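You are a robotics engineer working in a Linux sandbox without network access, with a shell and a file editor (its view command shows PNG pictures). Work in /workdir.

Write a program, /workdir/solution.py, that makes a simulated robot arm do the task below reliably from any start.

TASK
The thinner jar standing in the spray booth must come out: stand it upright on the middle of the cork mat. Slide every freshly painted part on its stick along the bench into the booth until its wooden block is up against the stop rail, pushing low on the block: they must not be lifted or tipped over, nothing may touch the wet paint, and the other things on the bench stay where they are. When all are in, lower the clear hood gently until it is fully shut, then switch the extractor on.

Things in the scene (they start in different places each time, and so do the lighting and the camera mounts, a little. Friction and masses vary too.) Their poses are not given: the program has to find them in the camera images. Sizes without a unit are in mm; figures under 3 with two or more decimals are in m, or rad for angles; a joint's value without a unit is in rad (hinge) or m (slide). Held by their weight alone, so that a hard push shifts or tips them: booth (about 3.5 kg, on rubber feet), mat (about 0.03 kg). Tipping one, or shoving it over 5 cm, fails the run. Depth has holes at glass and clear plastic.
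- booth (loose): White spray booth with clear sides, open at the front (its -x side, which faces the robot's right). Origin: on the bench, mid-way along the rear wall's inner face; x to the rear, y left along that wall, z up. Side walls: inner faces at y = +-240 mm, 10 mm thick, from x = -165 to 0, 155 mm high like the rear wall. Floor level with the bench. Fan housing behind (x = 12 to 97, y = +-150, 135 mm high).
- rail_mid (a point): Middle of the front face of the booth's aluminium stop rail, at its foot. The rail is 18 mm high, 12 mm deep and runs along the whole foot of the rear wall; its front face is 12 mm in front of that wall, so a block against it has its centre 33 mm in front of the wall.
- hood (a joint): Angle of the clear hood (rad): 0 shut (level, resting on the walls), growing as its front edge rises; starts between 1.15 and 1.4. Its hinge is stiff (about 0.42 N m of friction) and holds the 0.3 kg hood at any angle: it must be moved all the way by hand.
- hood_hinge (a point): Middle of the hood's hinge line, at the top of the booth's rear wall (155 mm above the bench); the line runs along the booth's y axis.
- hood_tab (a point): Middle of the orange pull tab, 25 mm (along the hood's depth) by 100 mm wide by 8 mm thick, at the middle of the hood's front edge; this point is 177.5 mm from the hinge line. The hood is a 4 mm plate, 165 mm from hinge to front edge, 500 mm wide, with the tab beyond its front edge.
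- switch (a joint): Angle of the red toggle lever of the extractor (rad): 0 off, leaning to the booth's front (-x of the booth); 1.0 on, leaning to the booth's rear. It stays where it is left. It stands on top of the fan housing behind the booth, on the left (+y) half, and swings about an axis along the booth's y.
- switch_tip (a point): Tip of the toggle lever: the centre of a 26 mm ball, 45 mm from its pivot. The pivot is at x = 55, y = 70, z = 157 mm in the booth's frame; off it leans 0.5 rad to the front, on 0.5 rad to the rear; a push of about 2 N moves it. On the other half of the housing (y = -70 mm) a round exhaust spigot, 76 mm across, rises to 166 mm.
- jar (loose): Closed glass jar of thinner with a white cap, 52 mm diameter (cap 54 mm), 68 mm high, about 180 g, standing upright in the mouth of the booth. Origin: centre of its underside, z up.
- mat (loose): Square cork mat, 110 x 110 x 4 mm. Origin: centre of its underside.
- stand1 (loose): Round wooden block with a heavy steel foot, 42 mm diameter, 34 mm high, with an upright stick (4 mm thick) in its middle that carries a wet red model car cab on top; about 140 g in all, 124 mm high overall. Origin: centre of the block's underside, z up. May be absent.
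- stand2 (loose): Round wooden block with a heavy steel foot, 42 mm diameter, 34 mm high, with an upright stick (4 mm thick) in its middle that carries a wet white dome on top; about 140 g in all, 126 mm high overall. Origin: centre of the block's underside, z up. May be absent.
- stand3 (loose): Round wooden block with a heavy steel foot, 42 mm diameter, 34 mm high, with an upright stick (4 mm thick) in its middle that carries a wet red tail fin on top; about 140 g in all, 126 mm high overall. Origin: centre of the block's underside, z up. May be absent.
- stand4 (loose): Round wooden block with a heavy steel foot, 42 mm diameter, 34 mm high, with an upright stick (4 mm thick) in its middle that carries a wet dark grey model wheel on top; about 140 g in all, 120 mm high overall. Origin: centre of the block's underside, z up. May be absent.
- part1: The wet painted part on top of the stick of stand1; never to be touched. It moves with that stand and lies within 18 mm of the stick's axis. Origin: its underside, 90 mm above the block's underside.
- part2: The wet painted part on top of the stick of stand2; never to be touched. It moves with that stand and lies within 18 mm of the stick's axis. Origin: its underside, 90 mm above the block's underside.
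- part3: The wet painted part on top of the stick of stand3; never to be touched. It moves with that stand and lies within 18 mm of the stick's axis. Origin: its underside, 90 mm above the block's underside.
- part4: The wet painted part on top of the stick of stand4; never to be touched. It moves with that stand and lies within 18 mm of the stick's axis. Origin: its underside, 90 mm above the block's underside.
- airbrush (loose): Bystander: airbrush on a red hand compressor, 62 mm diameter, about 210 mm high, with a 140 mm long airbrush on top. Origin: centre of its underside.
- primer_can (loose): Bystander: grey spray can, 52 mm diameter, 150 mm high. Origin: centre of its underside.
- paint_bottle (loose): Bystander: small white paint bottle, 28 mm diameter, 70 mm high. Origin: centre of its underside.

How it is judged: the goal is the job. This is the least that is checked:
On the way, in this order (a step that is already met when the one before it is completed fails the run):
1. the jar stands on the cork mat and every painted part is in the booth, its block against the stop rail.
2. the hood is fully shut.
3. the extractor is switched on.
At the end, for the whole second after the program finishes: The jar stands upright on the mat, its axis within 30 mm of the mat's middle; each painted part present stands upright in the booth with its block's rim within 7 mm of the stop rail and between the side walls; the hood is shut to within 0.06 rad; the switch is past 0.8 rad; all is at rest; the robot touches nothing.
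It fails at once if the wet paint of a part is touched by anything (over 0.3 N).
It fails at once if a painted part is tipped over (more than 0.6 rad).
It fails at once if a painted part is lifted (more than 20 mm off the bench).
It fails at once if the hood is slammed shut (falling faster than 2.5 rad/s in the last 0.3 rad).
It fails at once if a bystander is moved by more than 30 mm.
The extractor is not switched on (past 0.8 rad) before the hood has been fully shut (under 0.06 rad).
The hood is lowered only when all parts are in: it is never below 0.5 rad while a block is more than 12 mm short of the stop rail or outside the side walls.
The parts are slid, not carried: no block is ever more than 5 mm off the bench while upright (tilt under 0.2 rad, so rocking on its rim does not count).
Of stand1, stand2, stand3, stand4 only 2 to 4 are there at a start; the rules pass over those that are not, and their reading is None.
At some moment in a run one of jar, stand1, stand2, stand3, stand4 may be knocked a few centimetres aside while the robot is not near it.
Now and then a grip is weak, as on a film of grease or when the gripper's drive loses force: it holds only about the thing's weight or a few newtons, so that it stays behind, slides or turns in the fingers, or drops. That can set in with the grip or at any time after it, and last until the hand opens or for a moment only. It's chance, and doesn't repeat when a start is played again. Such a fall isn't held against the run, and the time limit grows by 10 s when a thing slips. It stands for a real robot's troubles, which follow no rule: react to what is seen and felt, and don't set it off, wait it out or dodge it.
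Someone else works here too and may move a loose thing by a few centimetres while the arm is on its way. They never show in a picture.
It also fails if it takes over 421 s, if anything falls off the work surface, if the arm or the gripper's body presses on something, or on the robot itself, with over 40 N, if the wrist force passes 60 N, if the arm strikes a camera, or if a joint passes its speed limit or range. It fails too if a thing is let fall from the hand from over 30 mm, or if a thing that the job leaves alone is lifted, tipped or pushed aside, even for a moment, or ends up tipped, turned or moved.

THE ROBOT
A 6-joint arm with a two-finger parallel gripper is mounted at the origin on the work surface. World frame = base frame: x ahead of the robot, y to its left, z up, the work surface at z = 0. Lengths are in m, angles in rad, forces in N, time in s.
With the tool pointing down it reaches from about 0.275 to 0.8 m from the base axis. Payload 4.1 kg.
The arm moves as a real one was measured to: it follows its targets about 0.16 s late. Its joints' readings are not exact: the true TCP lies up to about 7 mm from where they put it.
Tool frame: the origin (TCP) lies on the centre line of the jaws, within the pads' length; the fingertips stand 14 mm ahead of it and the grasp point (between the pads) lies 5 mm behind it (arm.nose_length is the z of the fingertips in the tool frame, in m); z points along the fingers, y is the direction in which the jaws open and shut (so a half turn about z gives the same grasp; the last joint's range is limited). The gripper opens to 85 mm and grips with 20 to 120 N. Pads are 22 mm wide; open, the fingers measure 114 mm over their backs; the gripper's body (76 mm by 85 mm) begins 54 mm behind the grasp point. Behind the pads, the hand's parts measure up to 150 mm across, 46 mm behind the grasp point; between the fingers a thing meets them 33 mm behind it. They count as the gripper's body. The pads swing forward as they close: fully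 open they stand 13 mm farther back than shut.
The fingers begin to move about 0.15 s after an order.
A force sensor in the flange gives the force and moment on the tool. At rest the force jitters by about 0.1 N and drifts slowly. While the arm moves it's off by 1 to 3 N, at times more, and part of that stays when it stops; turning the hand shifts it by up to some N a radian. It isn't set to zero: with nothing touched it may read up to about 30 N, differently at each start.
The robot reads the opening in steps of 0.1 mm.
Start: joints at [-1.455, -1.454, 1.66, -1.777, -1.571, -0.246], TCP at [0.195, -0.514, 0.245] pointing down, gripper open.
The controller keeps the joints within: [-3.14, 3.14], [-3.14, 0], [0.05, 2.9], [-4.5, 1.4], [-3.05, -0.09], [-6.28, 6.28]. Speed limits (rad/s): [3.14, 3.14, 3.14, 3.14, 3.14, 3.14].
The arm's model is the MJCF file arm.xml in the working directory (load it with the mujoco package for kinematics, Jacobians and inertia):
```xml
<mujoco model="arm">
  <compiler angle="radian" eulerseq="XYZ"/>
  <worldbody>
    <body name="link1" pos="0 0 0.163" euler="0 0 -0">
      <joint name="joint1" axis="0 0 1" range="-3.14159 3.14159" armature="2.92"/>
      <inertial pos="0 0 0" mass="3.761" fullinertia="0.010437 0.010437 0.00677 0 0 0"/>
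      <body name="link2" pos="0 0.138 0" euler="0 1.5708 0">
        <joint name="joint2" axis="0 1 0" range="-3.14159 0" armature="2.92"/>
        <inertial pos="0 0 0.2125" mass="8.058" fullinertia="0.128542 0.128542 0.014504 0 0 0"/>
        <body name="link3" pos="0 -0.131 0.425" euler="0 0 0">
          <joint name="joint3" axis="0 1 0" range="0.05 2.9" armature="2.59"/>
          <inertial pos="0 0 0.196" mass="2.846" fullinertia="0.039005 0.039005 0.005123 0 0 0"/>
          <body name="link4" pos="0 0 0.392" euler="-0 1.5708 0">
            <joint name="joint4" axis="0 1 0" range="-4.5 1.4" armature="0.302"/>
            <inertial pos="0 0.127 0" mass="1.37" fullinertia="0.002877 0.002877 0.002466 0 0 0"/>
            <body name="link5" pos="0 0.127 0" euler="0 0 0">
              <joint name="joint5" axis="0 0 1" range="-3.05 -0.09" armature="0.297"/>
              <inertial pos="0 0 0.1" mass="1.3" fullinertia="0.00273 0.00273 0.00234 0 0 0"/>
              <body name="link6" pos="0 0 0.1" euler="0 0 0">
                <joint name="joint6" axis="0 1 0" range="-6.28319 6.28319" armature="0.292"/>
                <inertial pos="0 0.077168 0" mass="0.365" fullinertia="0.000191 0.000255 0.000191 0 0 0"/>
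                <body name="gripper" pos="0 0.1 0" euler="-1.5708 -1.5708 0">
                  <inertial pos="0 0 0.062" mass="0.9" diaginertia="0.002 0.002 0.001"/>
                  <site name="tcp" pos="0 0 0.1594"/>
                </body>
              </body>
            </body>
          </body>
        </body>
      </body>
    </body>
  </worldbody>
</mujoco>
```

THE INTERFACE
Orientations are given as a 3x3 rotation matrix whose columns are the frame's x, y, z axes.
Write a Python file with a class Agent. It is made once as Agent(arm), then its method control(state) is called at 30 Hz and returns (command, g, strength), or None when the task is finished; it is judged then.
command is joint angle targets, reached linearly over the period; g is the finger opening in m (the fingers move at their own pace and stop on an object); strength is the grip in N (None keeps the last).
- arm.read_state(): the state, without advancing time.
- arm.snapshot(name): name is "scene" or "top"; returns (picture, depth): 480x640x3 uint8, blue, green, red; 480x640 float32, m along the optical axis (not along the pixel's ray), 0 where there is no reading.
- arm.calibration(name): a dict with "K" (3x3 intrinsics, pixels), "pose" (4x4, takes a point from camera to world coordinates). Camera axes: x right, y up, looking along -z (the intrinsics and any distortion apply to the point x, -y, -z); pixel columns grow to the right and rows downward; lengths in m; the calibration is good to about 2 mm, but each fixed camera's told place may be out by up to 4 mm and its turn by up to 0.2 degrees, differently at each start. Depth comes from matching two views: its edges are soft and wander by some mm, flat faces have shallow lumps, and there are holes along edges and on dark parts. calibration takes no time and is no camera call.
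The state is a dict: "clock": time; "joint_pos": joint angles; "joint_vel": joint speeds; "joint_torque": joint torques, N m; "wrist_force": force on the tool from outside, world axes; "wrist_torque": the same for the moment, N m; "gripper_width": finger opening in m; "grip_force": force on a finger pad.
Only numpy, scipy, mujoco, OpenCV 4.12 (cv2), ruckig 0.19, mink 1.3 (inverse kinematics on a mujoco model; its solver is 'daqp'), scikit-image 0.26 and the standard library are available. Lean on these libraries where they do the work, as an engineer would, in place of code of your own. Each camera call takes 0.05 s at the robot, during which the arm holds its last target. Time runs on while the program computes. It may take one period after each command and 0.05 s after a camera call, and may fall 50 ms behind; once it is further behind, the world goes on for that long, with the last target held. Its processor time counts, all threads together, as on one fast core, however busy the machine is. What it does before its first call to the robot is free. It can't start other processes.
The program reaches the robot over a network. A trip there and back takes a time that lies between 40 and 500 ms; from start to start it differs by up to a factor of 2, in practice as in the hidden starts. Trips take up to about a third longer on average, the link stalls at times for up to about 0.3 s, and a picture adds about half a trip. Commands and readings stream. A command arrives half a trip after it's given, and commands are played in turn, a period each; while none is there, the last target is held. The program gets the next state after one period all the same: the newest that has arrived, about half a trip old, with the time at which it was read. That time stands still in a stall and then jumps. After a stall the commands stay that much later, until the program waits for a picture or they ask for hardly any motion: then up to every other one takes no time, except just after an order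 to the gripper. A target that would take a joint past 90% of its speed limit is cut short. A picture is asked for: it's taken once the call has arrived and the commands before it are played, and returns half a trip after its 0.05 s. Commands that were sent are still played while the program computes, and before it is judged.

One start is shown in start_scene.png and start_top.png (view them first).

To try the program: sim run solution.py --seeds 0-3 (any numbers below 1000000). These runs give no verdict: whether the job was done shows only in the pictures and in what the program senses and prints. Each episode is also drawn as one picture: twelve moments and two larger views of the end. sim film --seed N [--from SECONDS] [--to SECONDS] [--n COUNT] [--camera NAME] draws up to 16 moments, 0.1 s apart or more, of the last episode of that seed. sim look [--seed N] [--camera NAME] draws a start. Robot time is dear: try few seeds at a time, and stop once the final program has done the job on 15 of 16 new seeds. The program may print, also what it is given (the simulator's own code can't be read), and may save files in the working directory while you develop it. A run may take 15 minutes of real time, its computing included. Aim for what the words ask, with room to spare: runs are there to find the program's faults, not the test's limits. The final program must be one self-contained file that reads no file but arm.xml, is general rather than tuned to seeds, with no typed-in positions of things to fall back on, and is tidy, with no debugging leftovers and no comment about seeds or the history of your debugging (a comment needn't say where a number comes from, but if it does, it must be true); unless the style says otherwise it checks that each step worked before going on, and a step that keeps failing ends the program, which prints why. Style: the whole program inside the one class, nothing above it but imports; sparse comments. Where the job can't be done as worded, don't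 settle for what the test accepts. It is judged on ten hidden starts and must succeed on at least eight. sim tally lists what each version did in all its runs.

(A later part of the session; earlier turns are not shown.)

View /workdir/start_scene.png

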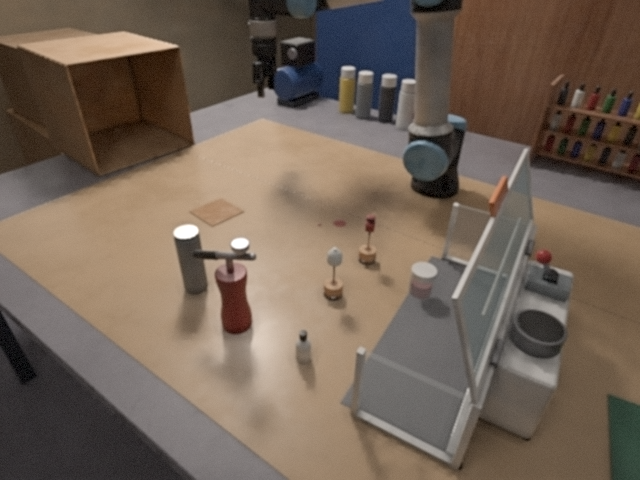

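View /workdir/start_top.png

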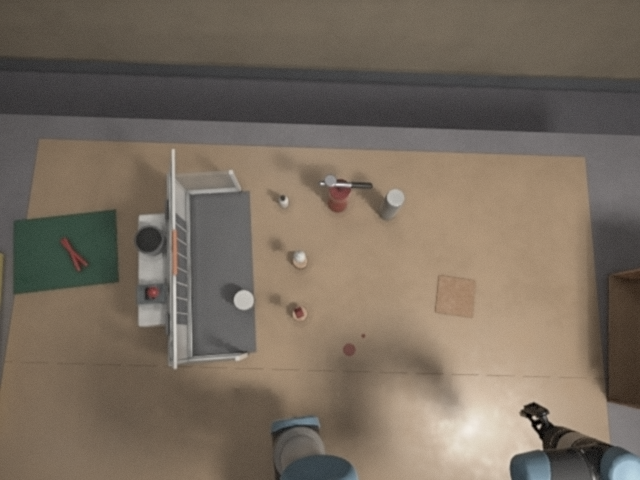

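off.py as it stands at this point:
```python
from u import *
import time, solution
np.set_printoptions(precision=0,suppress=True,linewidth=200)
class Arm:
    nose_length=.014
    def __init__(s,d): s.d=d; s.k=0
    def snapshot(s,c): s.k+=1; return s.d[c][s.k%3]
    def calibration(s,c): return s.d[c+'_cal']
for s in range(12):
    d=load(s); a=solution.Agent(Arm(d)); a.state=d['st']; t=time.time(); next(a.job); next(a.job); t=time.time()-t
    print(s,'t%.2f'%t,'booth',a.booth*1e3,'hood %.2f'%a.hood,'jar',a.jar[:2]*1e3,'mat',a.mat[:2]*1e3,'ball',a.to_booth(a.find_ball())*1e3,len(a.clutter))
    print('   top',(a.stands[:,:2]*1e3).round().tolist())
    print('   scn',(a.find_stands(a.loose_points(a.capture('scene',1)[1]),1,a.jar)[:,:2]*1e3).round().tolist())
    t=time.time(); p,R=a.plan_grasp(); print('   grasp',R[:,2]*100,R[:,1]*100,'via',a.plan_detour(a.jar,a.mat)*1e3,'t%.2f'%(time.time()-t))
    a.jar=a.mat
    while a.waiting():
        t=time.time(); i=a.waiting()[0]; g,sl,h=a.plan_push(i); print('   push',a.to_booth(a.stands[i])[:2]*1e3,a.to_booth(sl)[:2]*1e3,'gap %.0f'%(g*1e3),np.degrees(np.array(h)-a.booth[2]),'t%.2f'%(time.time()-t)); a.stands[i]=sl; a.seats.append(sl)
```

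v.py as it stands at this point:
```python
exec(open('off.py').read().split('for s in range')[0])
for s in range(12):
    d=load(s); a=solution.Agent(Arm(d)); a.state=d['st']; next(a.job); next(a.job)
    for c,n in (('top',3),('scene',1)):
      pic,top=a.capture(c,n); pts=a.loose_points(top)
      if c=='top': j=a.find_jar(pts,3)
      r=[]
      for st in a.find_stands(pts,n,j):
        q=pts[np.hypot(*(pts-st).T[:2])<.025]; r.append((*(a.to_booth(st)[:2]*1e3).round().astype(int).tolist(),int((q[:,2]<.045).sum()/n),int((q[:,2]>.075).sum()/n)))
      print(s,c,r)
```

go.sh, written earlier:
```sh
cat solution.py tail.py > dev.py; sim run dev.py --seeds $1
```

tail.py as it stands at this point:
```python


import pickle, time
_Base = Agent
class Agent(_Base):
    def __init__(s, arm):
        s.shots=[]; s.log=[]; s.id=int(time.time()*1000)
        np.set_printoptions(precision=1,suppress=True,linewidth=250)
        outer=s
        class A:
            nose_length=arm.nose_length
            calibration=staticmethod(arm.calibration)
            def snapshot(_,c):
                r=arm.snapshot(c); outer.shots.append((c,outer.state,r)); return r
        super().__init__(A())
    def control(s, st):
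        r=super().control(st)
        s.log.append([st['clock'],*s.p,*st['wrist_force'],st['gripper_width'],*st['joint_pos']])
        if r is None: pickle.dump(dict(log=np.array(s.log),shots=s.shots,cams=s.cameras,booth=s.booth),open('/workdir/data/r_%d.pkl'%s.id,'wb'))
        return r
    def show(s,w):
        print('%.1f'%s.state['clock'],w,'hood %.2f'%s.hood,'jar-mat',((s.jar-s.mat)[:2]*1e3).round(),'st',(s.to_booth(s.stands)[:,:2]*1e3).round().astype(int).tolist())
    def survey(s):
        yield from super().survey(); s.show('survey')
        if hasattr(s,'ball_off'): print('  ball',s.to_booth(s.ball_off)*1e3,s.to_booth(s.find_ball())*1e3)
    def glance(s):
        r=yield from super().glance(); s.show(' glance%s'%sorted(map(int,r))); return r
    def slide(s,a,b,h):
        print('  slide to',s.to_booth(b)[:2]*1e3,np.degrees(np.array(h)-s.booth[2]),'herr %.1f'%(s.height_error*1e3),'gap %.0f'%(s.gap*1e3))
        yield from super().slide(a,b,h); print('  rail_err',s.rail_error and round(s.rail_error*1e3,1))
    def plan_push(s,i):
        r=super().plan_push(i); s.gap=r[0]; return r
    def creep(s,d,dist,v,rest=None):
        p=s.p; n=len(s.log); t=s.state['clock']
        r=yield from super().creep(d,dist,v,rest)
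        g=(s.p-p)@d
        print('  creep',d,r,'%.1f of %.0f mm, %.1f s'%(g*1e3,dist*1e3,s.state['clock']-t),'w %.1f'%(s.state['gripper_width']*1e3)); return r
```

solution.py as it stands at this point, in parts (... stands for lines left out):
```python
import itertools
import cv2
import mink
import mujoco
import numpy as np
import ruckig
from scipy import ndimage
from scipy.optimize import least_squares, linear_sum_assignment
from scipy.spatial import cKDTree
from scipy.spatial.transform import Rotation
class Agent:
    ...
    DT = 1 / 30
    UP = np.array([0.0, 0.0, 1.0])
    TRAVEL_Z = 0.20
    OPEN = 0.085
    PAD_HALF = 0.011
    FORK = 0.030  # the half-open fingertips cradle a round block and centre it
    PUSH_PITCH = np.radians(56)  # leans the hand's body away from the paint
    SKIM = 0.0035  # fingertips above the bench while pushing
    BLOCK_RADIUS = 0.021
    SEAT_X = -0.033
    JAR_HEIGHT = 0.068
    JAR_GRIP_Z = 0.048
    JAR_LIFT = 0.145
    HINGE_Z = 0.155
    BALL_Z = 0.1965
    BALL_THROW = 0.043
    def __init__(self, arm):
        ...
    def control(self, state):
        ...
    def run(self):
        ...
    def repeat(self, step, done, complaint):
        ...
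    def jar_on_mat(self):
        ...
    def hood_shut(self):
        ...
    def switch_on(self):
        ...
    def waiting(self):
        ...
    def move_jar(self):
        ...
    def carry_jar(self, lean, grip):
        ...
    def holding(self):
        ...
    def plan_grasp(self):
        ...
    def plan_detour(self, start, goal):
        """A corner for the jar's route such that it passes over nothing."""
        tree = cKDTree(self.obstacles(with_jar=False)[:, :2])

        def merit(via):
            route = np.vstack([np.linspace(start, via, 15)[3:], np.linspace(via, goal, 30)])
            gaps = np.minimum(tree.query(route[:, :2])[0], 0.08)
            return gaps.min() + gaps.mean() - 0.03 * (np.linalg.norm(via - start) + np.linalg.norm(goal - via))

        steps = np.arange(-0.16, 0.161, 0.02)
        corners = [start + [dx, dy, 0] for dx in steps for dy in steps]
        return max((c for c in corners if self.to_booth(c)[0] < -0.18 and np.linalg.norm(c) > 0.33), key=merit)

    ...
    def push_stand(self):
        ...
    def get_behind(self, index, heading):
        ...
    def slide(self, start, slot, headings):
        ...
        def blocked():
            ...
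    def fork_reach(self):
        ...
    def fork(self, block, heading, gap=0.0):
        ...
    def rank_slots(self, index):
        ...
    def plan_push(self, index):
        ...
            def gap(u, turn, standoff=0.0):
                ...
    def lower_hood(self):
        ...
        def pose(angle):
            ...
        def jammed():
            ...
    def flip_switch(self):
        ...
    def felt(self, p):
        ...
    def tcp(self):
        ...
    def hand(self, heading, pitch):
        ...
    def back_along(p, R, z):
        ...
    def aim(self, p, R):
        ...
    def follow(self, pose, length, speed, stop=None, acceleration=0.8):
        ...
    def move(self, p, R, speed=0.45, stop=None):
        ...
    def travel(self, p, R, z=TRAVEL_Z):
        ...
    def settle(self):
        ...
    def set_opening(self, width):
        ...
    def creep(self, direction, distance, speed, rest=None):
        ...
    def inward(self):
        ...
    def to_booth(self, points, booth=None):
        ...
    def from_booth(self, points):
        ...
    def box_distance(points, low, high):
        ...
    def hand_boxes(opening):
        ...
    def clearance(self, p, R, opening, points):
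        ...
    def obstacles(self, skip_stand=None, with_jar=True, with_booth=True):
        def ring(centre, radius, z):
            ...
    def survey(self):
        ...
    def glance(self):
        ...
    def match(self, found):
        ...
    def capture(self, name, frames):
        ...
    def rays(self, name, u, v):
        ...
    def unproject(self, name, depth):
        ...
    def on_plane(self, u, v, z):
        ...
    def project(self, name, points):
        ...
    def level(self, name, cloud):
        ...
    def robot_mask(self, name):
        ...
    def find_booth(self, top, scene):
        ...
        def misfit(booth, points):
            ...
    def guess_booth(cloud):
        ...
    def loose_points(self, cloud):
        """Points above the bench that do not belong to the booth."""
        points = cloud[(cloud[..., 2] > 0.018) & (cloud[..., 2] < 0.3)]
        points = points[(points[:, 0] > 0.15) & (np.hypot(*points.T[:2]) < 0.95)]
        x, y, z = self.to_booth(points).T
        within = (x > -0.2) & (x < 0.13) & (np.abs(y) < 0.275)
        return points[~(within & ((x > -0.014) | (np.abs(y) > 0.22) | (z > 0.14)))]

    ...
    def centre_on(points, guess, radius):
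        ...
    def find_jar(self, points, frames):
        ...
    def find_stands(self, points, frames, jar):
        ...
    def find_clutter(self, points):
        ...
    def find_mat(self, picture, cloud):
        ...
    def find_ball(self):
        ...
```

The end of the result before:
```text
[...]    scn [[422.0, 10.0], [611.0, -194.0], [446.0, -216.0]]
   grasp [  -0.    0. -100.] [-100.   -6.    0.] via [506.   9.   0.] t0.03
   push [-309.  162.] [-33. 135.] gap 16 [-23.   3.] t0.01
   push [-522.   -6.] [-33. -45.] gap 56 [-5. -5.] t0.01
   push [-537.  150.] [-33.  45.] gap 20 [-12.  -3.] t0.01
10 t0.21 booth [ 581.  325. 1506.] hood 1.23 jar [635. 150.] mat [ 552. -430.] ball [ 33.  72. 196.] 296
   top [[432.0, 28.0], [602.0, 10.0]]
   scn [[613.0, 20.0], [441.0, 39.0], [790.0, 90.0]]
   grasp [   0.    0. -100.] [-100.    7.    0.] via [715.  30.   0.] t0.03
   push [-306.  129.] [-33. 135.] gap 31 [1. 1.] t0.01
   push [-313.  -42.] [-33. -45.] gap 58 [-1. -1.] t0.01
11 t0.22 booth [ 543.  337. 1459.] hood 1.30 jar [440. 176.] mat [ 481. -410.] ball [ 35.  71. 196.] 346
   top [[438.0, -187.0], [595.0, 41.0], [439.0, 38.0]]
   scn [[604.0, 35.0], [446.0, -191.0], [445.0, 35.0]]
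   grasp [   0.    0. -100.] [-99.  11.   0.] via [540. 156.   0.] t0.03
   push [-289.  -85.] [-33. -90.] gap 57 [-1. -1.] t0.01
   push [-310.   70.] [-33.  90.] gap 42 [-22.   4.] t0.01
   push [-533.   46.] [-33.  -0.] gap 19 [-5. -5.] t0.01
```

```bash
cd /workdir; python - <<'E'
s=open('solution.py').read()
s=s.replace('''        tree = cKDTree(self.obstacles(with_jar=False)[:, :2])
''','''        stands, clutter = cKDTree(self.stands[:, :2]), cKDTree(self.clutter[:, :2])
''')
s=s.replace('''np.linspace(via, goal, 30)])
            gaps = np.minimum(tree.query(route[:, :2])[0], 0.08)
''','''np.linspace(via, goal, 30)])[:, :2]
            gaps = np.minimum(stands.query(route)[0], clutter.query(route)[0] - 0.04).clip(max=0.09)
''')
open('solution.py','w').write(s)
E
OMP_NUM_THREADS=1 python off.py | grep via; time bash go.sh 10-10
```

```text
   grasp [   0.    0. -100.] [-99.  12.   0.] via [486. 137.   0.] t0.04
   grasp [  -0.    0. -100.] [-99. -10.   0.] via [530. 135.   0.] t0.04
   grasp [   0.    0. -100.] [-100.   10.    0.] via [531.  11.   0.] t0.04
   grasp [  -0.    0. -100.] [-100.   -2.    0.] via [537.  96.   0.] t0.04
   grasp [   0.    0. -100.] [-99.  10.   0.] via [522. 154.   0.] t0.04
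   grasp [   0.    0. -100.] [-100.    6.    0.] via [524. 116.   0.] t0.04
   grasp [   0.    0. -100.] [-100.    3.    0.] via [529. 120.   0.] t0.03
   grasp [   0.    0. -100.] [-100.    6.    0.] via [453.  88.   0.] t0.03
   grasp [  -0.    0. -100.] [-100.   -8.    0.] via [504. 138.   0.] t0.04
   grasp [  -0.    0. -100.] [-100.   -6.    0.] via [506.   9.   0.] t0.03
   grasp [   0.    0. -100.] [-100.    7.    0.] via [515.  50.   0.] t0.04
   grasp [   0.    0. -100.] [-99.  11.   0.] via [540. 136.   0.] t0.04
seed 10: stopped at 62.33 s: the program stopped with an error, or used up its computing time (62.33 s, 0.25 s of it while the program computed)
  peaks (forces smoothed over 0.04 s; joint_speed as a share of its limit): {'wrist_N': 18.32, 'joint_speed': 0.39}; upsets: ['stand1 knocked at 17.9 s']
  printed:
    Traceback (most recent call last):
      File "/workdir/dev.py", line 727, in control
        if r is None: pickle.dump(dict(log=np.array(s.log),shots=s.shots,cams=s.cameras,booth=s.booth),open('/workdir/data/r_%d.pkl'%s.id,'wb'))
                      ~~~~~~~~~~~^^^^^^^^^^^^^^^^^^^^^^^^^^^^^^^^^^^^^^^^^^^^^^^^^^^^^^^^^^^^^^^^^^^^^^^^^^^^^^^^^^^^^^^^^^^^^^^^^^^^^^^^^^^^^^^
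    OSError: [Errno 27] File too large
    1.7 survey hood 1.22 jar-mat [ 83. 578.] st [[-307, 128], [-312, -42]]
    5.8  glance[] hood 1.22 jar-mat [ 83. 578.] st [[-307, 128], [-312, -42]]
      creep [ 0.  0. -1.] False 20.0 of 20 mm, 5.9 s w 85.0
      creep [-0. -0. -1.] True 37.2 of 46 mm, 9.9 s w 53.1
    42.2 survey hood 1.22 jar-mat [ 0. 10.] st [[-306, 129], [-317, -73], [-16, -91]]
    46.6  glance[0, 2] hood 1.22 jar-mat [-1. 11.] st [[-305, 128], [-317, -73], [-16, -97]]
    49.6  glance[] hood 1.22 jar-mat [ 1. 11.] st [[-305, 128], [-317, -73], [-16, -97]]
    The scene has changed; planning the push again.
    52.9  glance[0] hood 1.22 jar-mat [-1. 10.] st [[-307, 129], [-317, -73], [-16, -97]]
    The scene has changed; planning the push again.
    54.1  glance[0] hood 1.22 jar-mat [-1. 10.] st [[-307, 129], [-317, -73], [-16, -97]]
    The scene has changed; planning the push again.
    Stopped at 61 s: cannot see every part upright
seed 10 drawn, picture: /workdir/pics/film_15_10.png
1 run

real	1m4.553s
user	0m0.029s
sys	0m0.009s
```

View /workdir/pics/film_15_10.png

```bash
cd /workdir; ls -la data | tail -20; sim film --seed 10 --from 46 --to 54 --n 4 --camera top
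```

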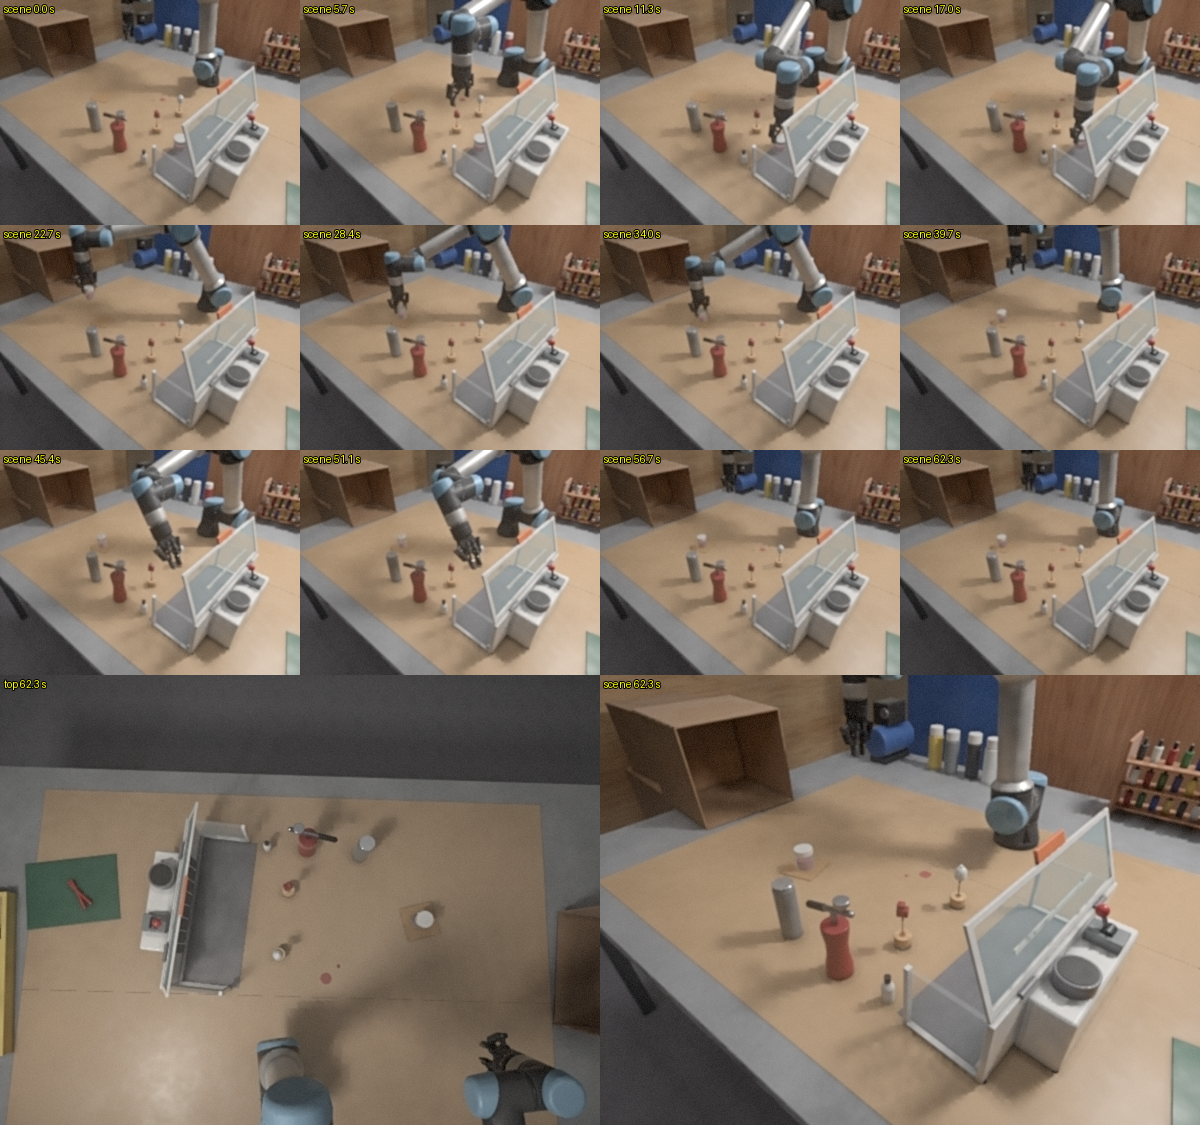

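```text
total 225308
drwxr-xr-x 2 agent agent     4096 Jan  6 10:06 .
drwxr-xr-x 4 agent agent     4096 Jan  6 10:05 ..
-rw-r--r-- 1 agent agent  4417007 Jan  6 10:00 exp.pkl
-rw-r--r-- 1 agent agent 67108864 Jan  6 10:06 r_1799229908207.pkl
-rw-r--r-- 1 agent agent 17205238 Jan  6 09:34 s0.pkl
-rw-r--r-- 1 agent agent 12904246 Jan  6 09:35 s1.pkl
-rw-r--r-- 1 agent agent 12904246 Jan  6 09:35 s10.pkl
-rw-r--r-- 1 agent agent 12904246 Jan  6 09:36 s11.pkl
-rw-r--r-- 1 agent agent 12904246 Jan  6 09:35 s2.pkl
-rw-r--r-- 1 agent agent 12904246 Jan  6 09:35 s3.pkl
-rw-r--r-- 1 agent agent 12904246 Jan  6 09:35 s4.pkl
-rw-r--r-- 1 agent agent 12904246 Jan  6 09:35 s5.pkl
-rw-r--r-- 1 agent agent 12904246 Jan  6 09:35 s6.pkl
-rw-r--r-- 1 agent agent 12904246 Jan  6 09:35 s7.pkl
-rw-r--r-- 1 agent agent 12904246 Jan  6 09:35 s8.pkl
-rw-r--r-- 1 agent agent 12904246 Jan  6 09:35 s9.pkl
picture: /workdir/pics/part_0_10.png
```

```bash
cd /workdir; rm data/r_*; python - <<'E'
s=open('solution.py').read()
s=s.replace("((x > -0.014) |","((x > -0.022) |")
open('solution.py','w').write(s)
s=open('tail.py').read()
s=s.replace("outer.shots.append((c,outer.state,r))","outer.shots.append((c,outer.state,(r[0].copy(),r[1].copy())))")
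s=s.replace("shots=s.shots,","shots=[(c,st,cv2.imencode('.jpg',r[0],[1,98,cv2.IMWRITE_JPEG_SAMPLING_FACTOR,cv2.IMWRITE_JPEG_SAMPLING_FACTOR_444])[1],cv2.imencode('.png',(r[1]*2000).astype('uint16'))[1]) for c,st,r in s.shots],")
open('tail.py','w').write(s)
E
bash go.sh 10-10
```

```text
seed 10: ran (148.02 s, 0.68 s of it while the program computed)
  peaks (forces smoothed over 0.04 s; joint_speed as a share of its limit): {'wrist_N': 21.62, 'joint_speed': 0.41}; upsets: ['stand1 knocked at 17.9 s']
  printed:
    1.8 survey hood 1.22 jar-mat [ 83. 578.] st [[-306, 129], [-312, -42]]
    5.8  glance[] hood 1.22 jar-mat [ 83. 578.] st [[-306, 129], [-312, -42]]
      creep [ 0.  0. -1.] False 20.0 of 20 mm, 5.9 s w 85.0
      creep [-0. -0. -1.] True 37.3 of 46 mm, 9.9 s w 53.1
    42.3 survey hood 1.22 jar-mat [ 1. 11.] st [[-305, 128], [-317, -74]]
    45.4  glance[0, 1] hood 1.22 jar-mat [ 0. 11.] st [[-307, 131], [-318, -73]]
    48.1  glance[0, 1] hood 1.22 jar-mat [-0. 11.] st [[-307, 128], [-315, -72]]
      creep [-0. -0. -1.] True 11.5 of 20 mm, 4.9 s w 30.0
      slide to [-33. 135.] [1.4 1.4] herr -1.5 gap 31
      creep [0. 1. 0.] True 21.3 of 34 mm, 11.7 s w 30.0
      rail_err 5.3
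    78.6 survey hood 1.22 jar-mat [ 1. 10.] st [[-36, 135], [-316, -74]]
    82.0  glance[0, 1] hood 1.22 jar-mat [ 1. 10.] st [[-36, 134], [-316, -74]]
    84.6  glance[0, 1] hood 1.22 jar-mat [5. 3.] st [[-37, 134], [-319, -75]]
      creep [-0. -0. -1.] True 4.2 of 15 mm, 2.5 s w 30.0
      slide to [-33. -75.] [-0.2 -0.2] herr -0.8 gap 49
      creep [0.1 1.  0. ] True 1.7 of 26 mm, 1.9 s w 30.0
      rail_err -1.1
    103.6 survey hood 1.23 jar-mat [ 0. 10.] st [[-35, 133], [-41, -71]]
      creep [-0. -0. -1.] True 12.3 of 30 mm, 5.1 s w 20.0
    124.7 survey hood 0.01 jar-mat [ 0. 10.] st [[-35, 133], [-41, -71]]
      creep [0.1 1.  0. ] True 15.9 of 28 mm, 9.2 s w 8.0
    146.3 survey hood 0.01 jar-mat [ 0. 11.] st [[-35, 133], [-41, -71]]
      ball [ 32.5  70.9 196.5] [ 76.2  69.8 196.5]
    Done at 146 s with 2 parts in the booth.
seed 10 drawn, picture: /workdir/pics/film_16_10.png
1 run
```

View /workdir/pics/film_16_10.png

```bash
cd /workdir; cat > rl.py <<'E'
import pickle,glob,cv2,numpy as np,solution
def runs(): return sorted(glob.glob('/workdir/data/r_*.pkl'))
def load(f):
    d=pickle.load(open(f,'rb')); d['shots']=[(c,st,(cv2.imdecode(a,1),cv2.imdecode(b,-1).astype('f4')/2000)) for c,st,a,b in d['shots']]; return d
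def agent(d):
    class A: nose_length=.014
    a=solution.Agent(A()); a.cameras=d['cams']; a.booth=d['booth']; return a
def groups(d):
    g={}
    for c,st,r in d['shots']: g.setdefault(st['clock'],dict(st=st,top=[],scene=[]))[c].append(r)
    return list(g.values())
def cap(a,g,c='top'):
    it=iter(g[c]); a.arm.snapshot=lambda n:next(it); a.state=g['st']; return a.capture(c,len(g[c]))
E
cat > v.py <<'E'
from rl import *
np.set_printoptions(precision=1,suppress=True,linewidth=200,threshold=100000)
d=load(runs()[-1]); a=agent(d); out=[]
for g in groups(d):
    if not g['top']: continue
    pic,cl=cap(a,g); o=pic.astype('uint8'); o[a.robot_mask('top')]//=2
    t=g['st']['clock']
    if 100<t<105:
        h=cv2.applyColorMap(np.nan_to_num(np.clip((cl[0,...,2]+.02)/.2*255,0,255)).astype('uint8'),cv2.COLORMAP_TURBO); h[np.isnan(cl[0,...,2])]=0
        cv2.imwrite('pics/scene.png',cv2.resize(np.hstack([o[190:360,160:260],h[190:360,160:260],o[190:360,400:500]]),None,fx=6,fy=6,interpolation=0))
    out.append(cv2.putText(o[130:400,130:530].copy(),'%.0f'%t,(5,20),0,.6,(0,255,255),1))
out+=[out[0]*0]*(-len(out)%4)
cv2.imwrite('pics/top.png',np.vstack([np.hstack(out[i:i+4]) for i in range(0,len(out),4)]))
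L=d['log']
for t0,t1 in ((52,76),(87,100),(106,121)):
    A=L[(L[:,0]>t0)&(L[:,0]<t1)]; print(np.c_[A[:,0],a.to_booth(A[:,1:4])*1e3,A[:,4:7]-A[0,4:7]][::8])
E
python v.py
```

View /workdir/pics/top.png

View /workdir/pics/scene.png

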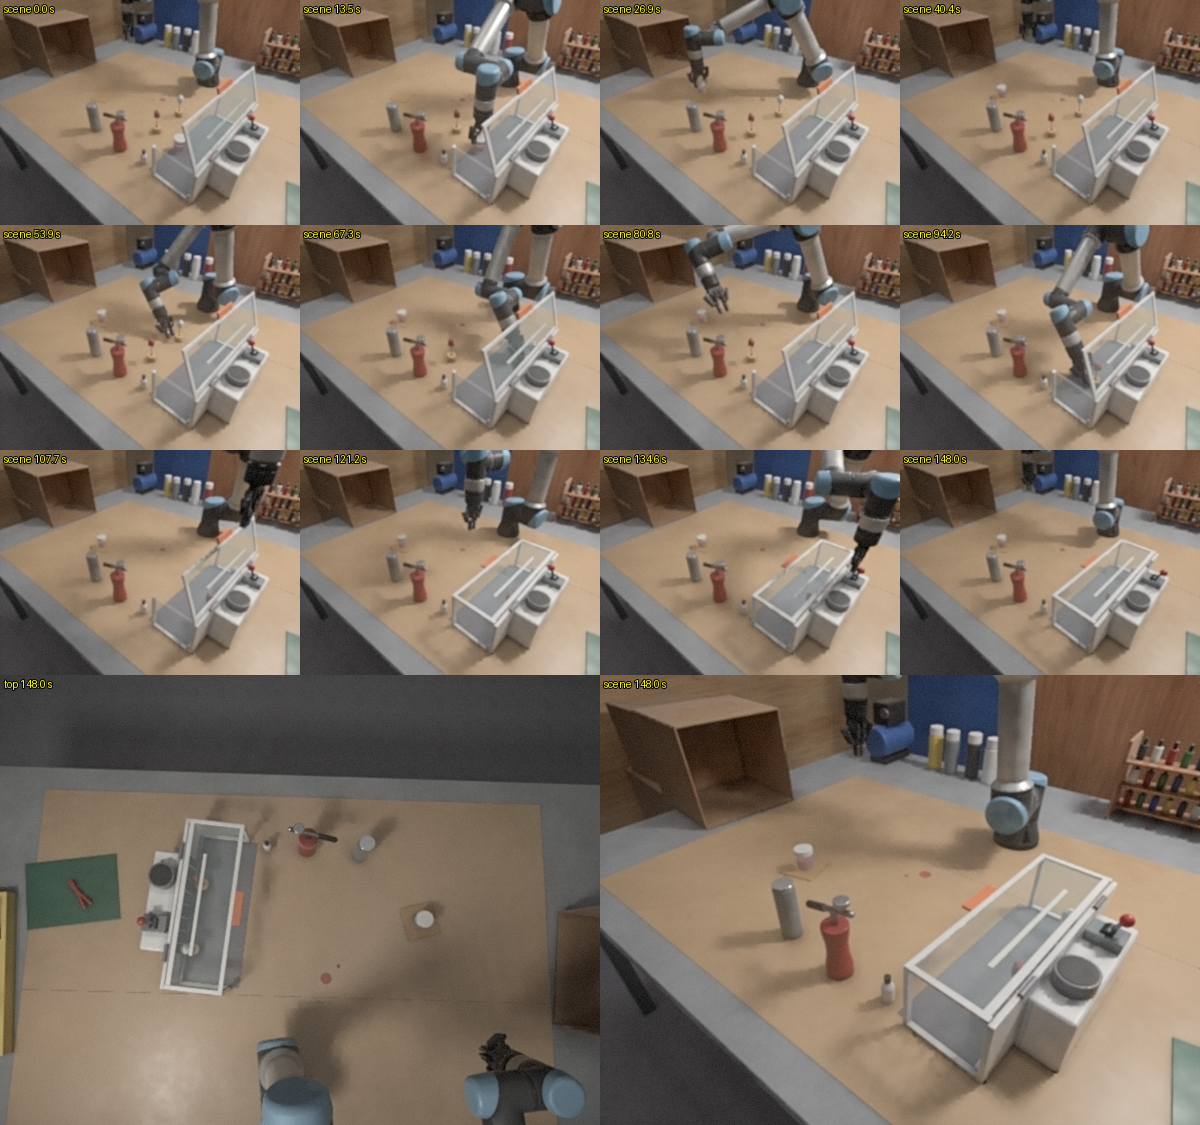

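```text
[[  52.  -356.2  126.6   20.1    0.     0.     0. ]
 [  52.3 -356.2  126.6   19.3    0.9   -0.3    0.3]
 [  52.5 -356.2  126.6   18.5    0.7   -0.5   -0.2]
 [  52.8 -356.2  126.6   17.7    0.5    0.     0.3]
 [  53.1 -356.2  126.6   16.9    0.7   -0.1    0. ]
 [  53.3 -356.2  126.6   16.1    0.7    0.1    0.1]
 [  53.6 -356.2  126.6   15.3    0.3    1.     0.4]
 [  53.9 -356.2  126.6   16.5   -2.4   -0.3    7.3]
 [  54.1 -356.2  126.6   19.7   -5.6   -0.5   16.5]
 [  54.4 -356.2  126.6   19.7    0.1    0.3   -0.2]
 [  54.7 -355.4  126.6   19.7   -0.3   -0.3   -0.6]
 [  54.9 -348.8  126.8   19.7   -0.4   -0.1   -0.8]
 [  55.2 -342.1  126.9   19.7    0.    -0.7   -0.3]
 [  55.5 -335.5  127.1   19.7    0.    -0.4   -0.8]
 [  55.7 -328.8  127.3   19.7   -0.6   -0.2   -0.5]
 [  56.  -326.   127.3   19.7    0.1   -0.9   -0.3]
 [  56.3 -321.2  127.5   19.7    0.3   -0.7   -1.1]
 [  56.5 -309.6  127.8   19.7    0.1   -0.7   -0.9]
 [  56.8 -292.4  128.2   19.7    0.3   -0.6   -0.2]
 [  57.1 -274.6  128.7   19.7    0.3   -1.    -0.6]
 [  57.3 -256.8  129.2   19.7   -0.1   -0.7   -1.1]
 [  57.6 -239.   129.6   19.7    1.1   -1.7   -0.5]
 [  57.9 -221.2  130.1   19.7    0.2   -1.    -0.8]
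 [  58.1 -203.4  130.6   19.7   -0.1   -0.7   -0.5]
 [  58.4 -185.6  131.    19.7   -0.3   -1.2   -0.1]
 [  58.7 -167.9  131.5   19.7   -0.7   -0.8   -0.8]
 [  58.9 -150.1  132.    19.7   -0.6   -0.7    0.7]
 [  59.2 -132.3  132.5   19.7    0.    -1.7   -1.8]
 [  59.5 -114.5  132.9   19.7    0.2   -0.5   -0.6]
 [  59.7  -97.3  133.4   19.7    0.2   -1.9    0. ]
 [  60.   -85.6  133.7   19.7    0.2   -0.8   -0.1]
 [  60.3  -80.8  133.8   19.7    0.5   -0.2   -0.8]
 [  60.5  -80.6  133.8   19.7   -0.2    0.    -0.1]
 [  60.8  -80.6  133.8   19.7    0.6   -0.9   -0.3]
 [  61.1  -80.2  133.8   19.7    0.5   -0.5   -0.5]
 [  61.3  -79.6  133.8   19.7    0.3   -0.8   -0.4]
 [  61.6  -79.1  133.9   19.7   -0.1   -1.1   -0.2]
 [  61.9  -78.6  133.9   19.7    0.3   -1.2   -0.4]
 [  62.1  -78.   133.9   19.7    0.    -1.2   -0.7]
 [  62.4  -77.5  133.9   19.7   -0.3   -0.9   -0.3]
 [  62.7  -77.   133.9   19.7   -0.3   -1.2   -0.2]
 [  62.9  -76.4  133.9   19.7    0.3   -1.3   -0.6]
 [  63.2  -75.9  133.9   19.7    0.5   -1.    -0.8]
 [  63.5  -75.4  134.    19.7    0.8   -1.    -0.7]
 [  63.7  -74.8  134.    19.7    0.7   -0.4   -0.1]
 [  64.   -74.3  134.    19.7    0.6   -1.     0.1]
 [  64.3  -73.8  134.    19.7    0.2   -0.8   -0.1]
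 [  64.5  -73.2  134.    19.7    0.1   -0.7    0.5]
 [  64.8  -72.7  134.    19.7    0.2   -0.5    0.3]
 [  65.1  -72.2  134.    19.7    0.1   -0.4    0.4]
 [  65.3  -71.6  134.1   19.7   -0.2   -0.4    0.3]
 [  65.6  -71.1  134.1   19.7    0.1   -0.7    0.1]
 [  65.9  -70.6  134.1   19.7    0.2   -0.8    0.1]
 [  66.1  -70.   134.1   19.7    0.1   -0.4    0.4]
 [  66.4  -69.5  134.1   19.7   -0.1   -0.7    0.5]
 [  66.7  -69.   134.1   19.7    0.2   -0.7    0.5]
 [  66.9  -68.4  134.1   19.7    0.6   -0.8   -0.2]
 [  67.2  -67.9  134.2   19.7    1.1   -0.8   -0.1]
 [  67.5  -67.4  134.2   19.7    0.8   -0.7    0. ]
 [  67.7  -66.8  134.2   19.7    0.5   -0.6   -0.1]
 [  68.   -66.3  134.2   19.7    0.2   -1.1    0.2]
 [  68.3  -65.8  134.2   19.7   -0.3   -1.1    0.6]
 [  68.5  -65.2  134.2   19.7   -0.1   -1.     0.1]
 [  68.8  -64.7  134.2   19.7   -0.2   -0.8    0.2]
 [  69.1  -64.2  134.3   19.7    0.1   -0.5    0. ]
 [  69.3  -63.6  134.3   19.7   -0.2   -0.9    0.3]
 [  69.6  -63.1  134.3   19.7    0.1   -1.     0.2]
 [  69.9  -62.6  134.3   19.7    0.    -1.2    0.2]
 [  70.1  -62.   134.3   19.7    0.4   -1.5   -0.1]
 [  70.4  -61.5  134.3   19.7    0.6   -1.3    0.1]
 [  70.7  -61.   134.3   19.7    0.5   -1.5   -0.1]
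 [  70.9  -60.4  134.4   19.7    0.4   -1.3    0.4]
 [  71.2  -59.9  134.4   19.7    0.7   -1.2    0.5]
 [  71.5  -59.4  134.4   19.7    0.5   -0.8    0.1]
 [  71.7  -58.8  134.4   19.7    0.2   -1.3    0.5]
 [  72.   -58.3  134.4   19.7   -0.3   -3.     0.9]
 [  72.3  -62.1  134.3   19.7   -0.1   -5.6    0.9]
 [  72.5  -70.   134.1   19.7    0.2   -1.3   -0.1]
 [  72.8  -72.5  134.    21.4   -0.6   -0.3    1.1]
 [  73.1  -94.4  133.5   53.9    0.5    0.1   -0.2]
 [  73.3 -131.5  132.6  108.9   -0.4    0.4   -1.8]
 [  73.6 -168.7  131.7  164.     0.3    0.2    0.1]
 [  73.9 -191.6  131.2  198.     1.5   -0.3   -0.2]
 [  74.1 -193.7  131.4  200.1    0.5   -0.8    0.8]
 [  74.4 -225.1  140.9  202.2    0.3   -0.3   -1. ]
 [  74.7 -310.4  166.9  208.     0.3    0.4   -0.8]
 [  74.9 -424.4  201.6  215.7    1.2    0.6    0. ]
 [  75.2 -539.   236.4  223.4    0.4    1.3   -0.4]
 [  75.5 -653.5  271.3  231.2    0.3    0.1   -0.5]
 [  75.7 -765.8  305.4  238.8    2.    -1.    -0.4]]
[[  87.  -368.8  -74.5   18.2    0.     0.     0. ]
 [  87.3 -368.8  -74.5   17.4    0.2   -0.4    0.6]
 [  87.5 -368.8  -74.5   16.6    0.1   -0.3    0.7]
 [  87.8 -368.8  -74.5   15.8    0.4   -0.4   -0. ]
 [  88.1 -368.8  -74.5   17.8   -2.1   -1.1    7.1]
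 [  88.3 -368.8  -74.5   20.5   -2.4   -0.6    5.9]
 [  88.6 -368.8  -74.5   20.5   -0.1   -0.1    0.3]
 [  88.9 -367.2  -74.5   20.5   -0.2   -1.    -0.3]
 [  89.2 -360.6  -74.5   20.5   -0.2   -0.8   -0. ]
 [  89.4 -353.9  -74.5   20.5   -0.2   -0.6   -0.7]
 [  89.7 -347.2  -74.6   20.5   -0.9   -0.9   -0.1]
 [  90.  -340.6  -74.6   20.5    0.4   -0.2   -0.5]
 [  90.2 -338.4  -74.6   20.5   -0.2   -0.9   -0.5]
 [  90.5 -332.7  -74.6   20.5    0.3   -0.6    0. ]
 [  90.8 -320.2  -74.6   20.5   -0.3   -0.7   -0.1]
 [  91.  -302.6  -74.6   20.5    0.1   -1.5   -0.1]
 [  91.3 -284.7  -74.6   20.5    0.2   -1.4   -0.4]
 [  91.5 -266.8  -74.7   20.5   -0.3   -1.2   -0.1]
 [  91.8 -249.   -74.7   20.5   -0.7   -1.2    0.4]
 [  92.1 -231.1  -74.7   20.5   -0.2   -1.2    0.8]
 [  92.3 -213.2  -74.7   20.5   -0.5   -1.     0.3]
 [  92.6 -195.3  -74.7   20.5    0.    -1.4   -0.1]
 [  92.9 -177.5  -74.8   20.5    0.    -2.    -0.7]
 [  93.2 -159.6  -74.8   20.5   -0.2   -1.4   -0.7]
 [  93.4 -141.7  -74.8   20.5    0.2   -0.4   -0.4]
 [  93.7 -123.8  -74.8   20.5    0.    -1.6   -0.5]
 [  93.9 -106.   -74.8   20.5    0.    -1.9    0.6]
 [  94.2  -88.2  -74.9   20.5    0.6   -0.8   -0.8]
 [  94.5  -74.7  -74.9   20.5    0.1   -1.7    0.2]
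 [  94.8  -68.1  -74.9   20.5    0.1   -1.7    0.5]
 [  95.   -67.4  -74.9   20.5    0.3   -1.4    0. ]
 [  95.3  -67.4  -74.9   20.5    0.    -0.7    0. ]
 [  95.5  -66.9  -74.9   20.5    0.7   -0.6    0. ]
 [  95.8  -66.4  -74.9   20.5    0.8   -0.5    0.1]
 [  96.1  -65.9  -74.9   20.5    0.6   -0.9   -0.1]
 [  96.3  -65.3  -74.9   20.5   -0.    -0.7    0.1]
 [  96.6  -64.8  -74.9   20.5    0.    -1.9   -0. ]
 [  96.9  -65.7  -74.9   20.5   -0.3   -4.1    0.2]
 [  97.2  -72.4  -74.9   20.5   -0.4   -6.1    0.8]
 [  97.4  -77.7  -74.9   20.5    0.2    0.1   -0.6]
 [  97.7  -86.   -74.8   32.7    0.4   -0.7   -0.6]
 [  98.  -119.2  -74.7   82.1   -0.1   -0.3   -0.5]
 [  98.2 -156.5  -74.6  137.3   -0.4    1.7   -1.2]
 [  98.5 -190.1  -74.5  187.1    1.    -0.2    0.3]
 [  98.8 -198.8  -74.4  200.     0.2    0.4   -0.9]
 [  99.  -207.5  -69.1  200.6    0.9   -0.4   -0.8]
 [  99.3 -259.5  -37.   204.1   -0.3   -0.4   -0.4]
 [  99.5 -353.8   21.2  210.6    1.6   -0.1   -1. ]
 [  99.8 -455.8   84.1  217.6    1.5    1.2    0.4]]
[[ 106.  -315.2   -0.   391.2    0.     0.     0. ]
 [ 106.3 -246.9   -0.   391.2    0.5   -1.     0.8]
 [ 106.5 -134.7   -0.   391.2   -1.5   -1.1    0.2]
 [ 106.8  -48.1   -0.   391.2   -0.3   -1.5   -0.7]
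 [ 107.1  -17.8   -0.   391.2   -0.1    0.     1.2]
 [ 107.3  -17.2   -0.   387.4   -0.7    1.4    0.6]
 [ 107.6  -17.2   -0.   362.1    0.8   -0.3    0.6]
 [ 107.9  -17.2   -0.   341.7    0.     0.2    0.8]
 [ 108.1  -17.2   -0.   341.2   -0.4    0.7    0.1]
 [ 108.4  -17.2   -0.   341.2   -0.3    0.2   -0.3]
 [ 108.7  -18.4   -0.   341.    -0.2    0.2    0.4]
 [ 108.9  -26.    -0.   339.6   -0.4    0.2    0.9]
 [ 109.2  -37.7   -0.   336.8   -0.2    0.2    0.1]
 [ 109.5  -49.1    0.   333.1    0.2   -0.2    0.5]
 [ 109.7  -60.3    0.   328.7   -0.3    0.7    0.3]
 [ 110.   -71.1   -0.   323.5   -0.1    2.5    0.8]
 [ 110.3  -81.5   -0.   317.6   -0.7    1.3    1.9]
 [ 110.5  -91.6   -0.   311.    -2.4    1.7    2.1]
 [ 110.8 -101.1   -0.   303.7   -1.6    2.1    1.3]
 [ 111.1 -110.1   -0.   295.7   -1.1    2.     1.2]
 [ 111.3 -118.6   -0.   287.2   -1.2    2.2    1.1]
 [ 111.6 -126.4   -0.   278.1   -1.4    1.4    1.3]
 [ 111.9 -133.6   -0.   268.5   -1.9    0.6    1.8]
 [ 112.1 -140.2   -0.   258.5   -1.2    1.5    1.4]
 [ 112.4 -146.    -0.   248.    -1.8    1.4    1.1]
 [ 112.7 -151.1   -0.   237.1   -1.1    1.1    0.7]
 [ 112.9 -155.4   -0.   225.9   -0.7    1.5    0.6]
 [ 113.2 -159.    -0.   214.4   -0.1    1.4    1.4]
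 [ 113.5 -161.8   -0.   202.7   -1.1    0.8    1.1]
 [ 113.7 -163.5   -0.   192.6   -1.3    0.3    1.1]
 [ 114.  -163.9   -0.   189.2   -0.7    0.4    1.5]
 [ 114.3 -163.9   -0.   189.2   -0.     0.6    1.1]
 [ 114.5 -163.9   -0.   188.9   -0.4    1.1    1.1]
 [ 114.8 -163.9   -0.   188.1   -0.5    1.2    1.2]
 [ 115.1 -163.9   -0.   187.3   -0.9    0.5    0.9]
 [ 115.3 -163.9   -0.   186.5   -1.4   -0.2    1.1]
 [ 115.6 -163.9   -0.   185.7   -1.5   -0.6    1.4]
 [ 115.9 -163.9   -0.   184.9   -1.8   -0.7    1.1]
 [ 116.1 -163.9   -0.   184.1   -1.5   -0.3    1.1]
 [ 116.4 -163.9   -0.   183.3   -1.4   -0.9    1.3]
 [ 116.7 -163.9   -0.   182.5   -1.    -0.4    1.4]
 [ 116.9 -163.9   -0.   181.7   -1.    -0.8    1.7]
 [ 117.2 -163.9   -0.   180.9   -0.6   -0.5    1.7]
 [ 117.5 -163.9   -0.   180.1   -0.5   -0.4    1.9]
 [ 117.7 -163.9   -0.   179.3   -0.9   -0.5    1.5]
 [ 118.  -163.9   -0.   178.5   -0.5   -0.1    1.4]
 [ 118.3 -163.9   -0.   177.7   -0.8   -0.3    1.7]
 [ 118.5 -163.9   -0.   176.9   -0.9   -0.3    2.1]
 [ 118.8 -163.9   -0.   176.1   -0.8   -0.2    1.5]
 [ 119.1 -163.9   -0.   175.3   -1.    -0.6    3.5]
 [ 119.3 -163.9   -0.   186.2   -4.8   -1.2   10.8]
 [ 119.6 -163.9   -0.   212.7   -0.7    0.2    0.2]
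 [ 119.9 -163.9   -0.   235.6    0.5    0.6    0.1]
 [ 120.1 -165.7    0.9  236.9   -0.8    0.1    0.2]
 [ 120.4 -201.6   18.1  237.3   -0.     0.4   -0.4]
 [ 120.7 -288.    59.5  238.4    0.1    0.9   -1.3]
 [ 120.9 -396.1  111.3  239.7   -0.1    2.2    0. ]]
```

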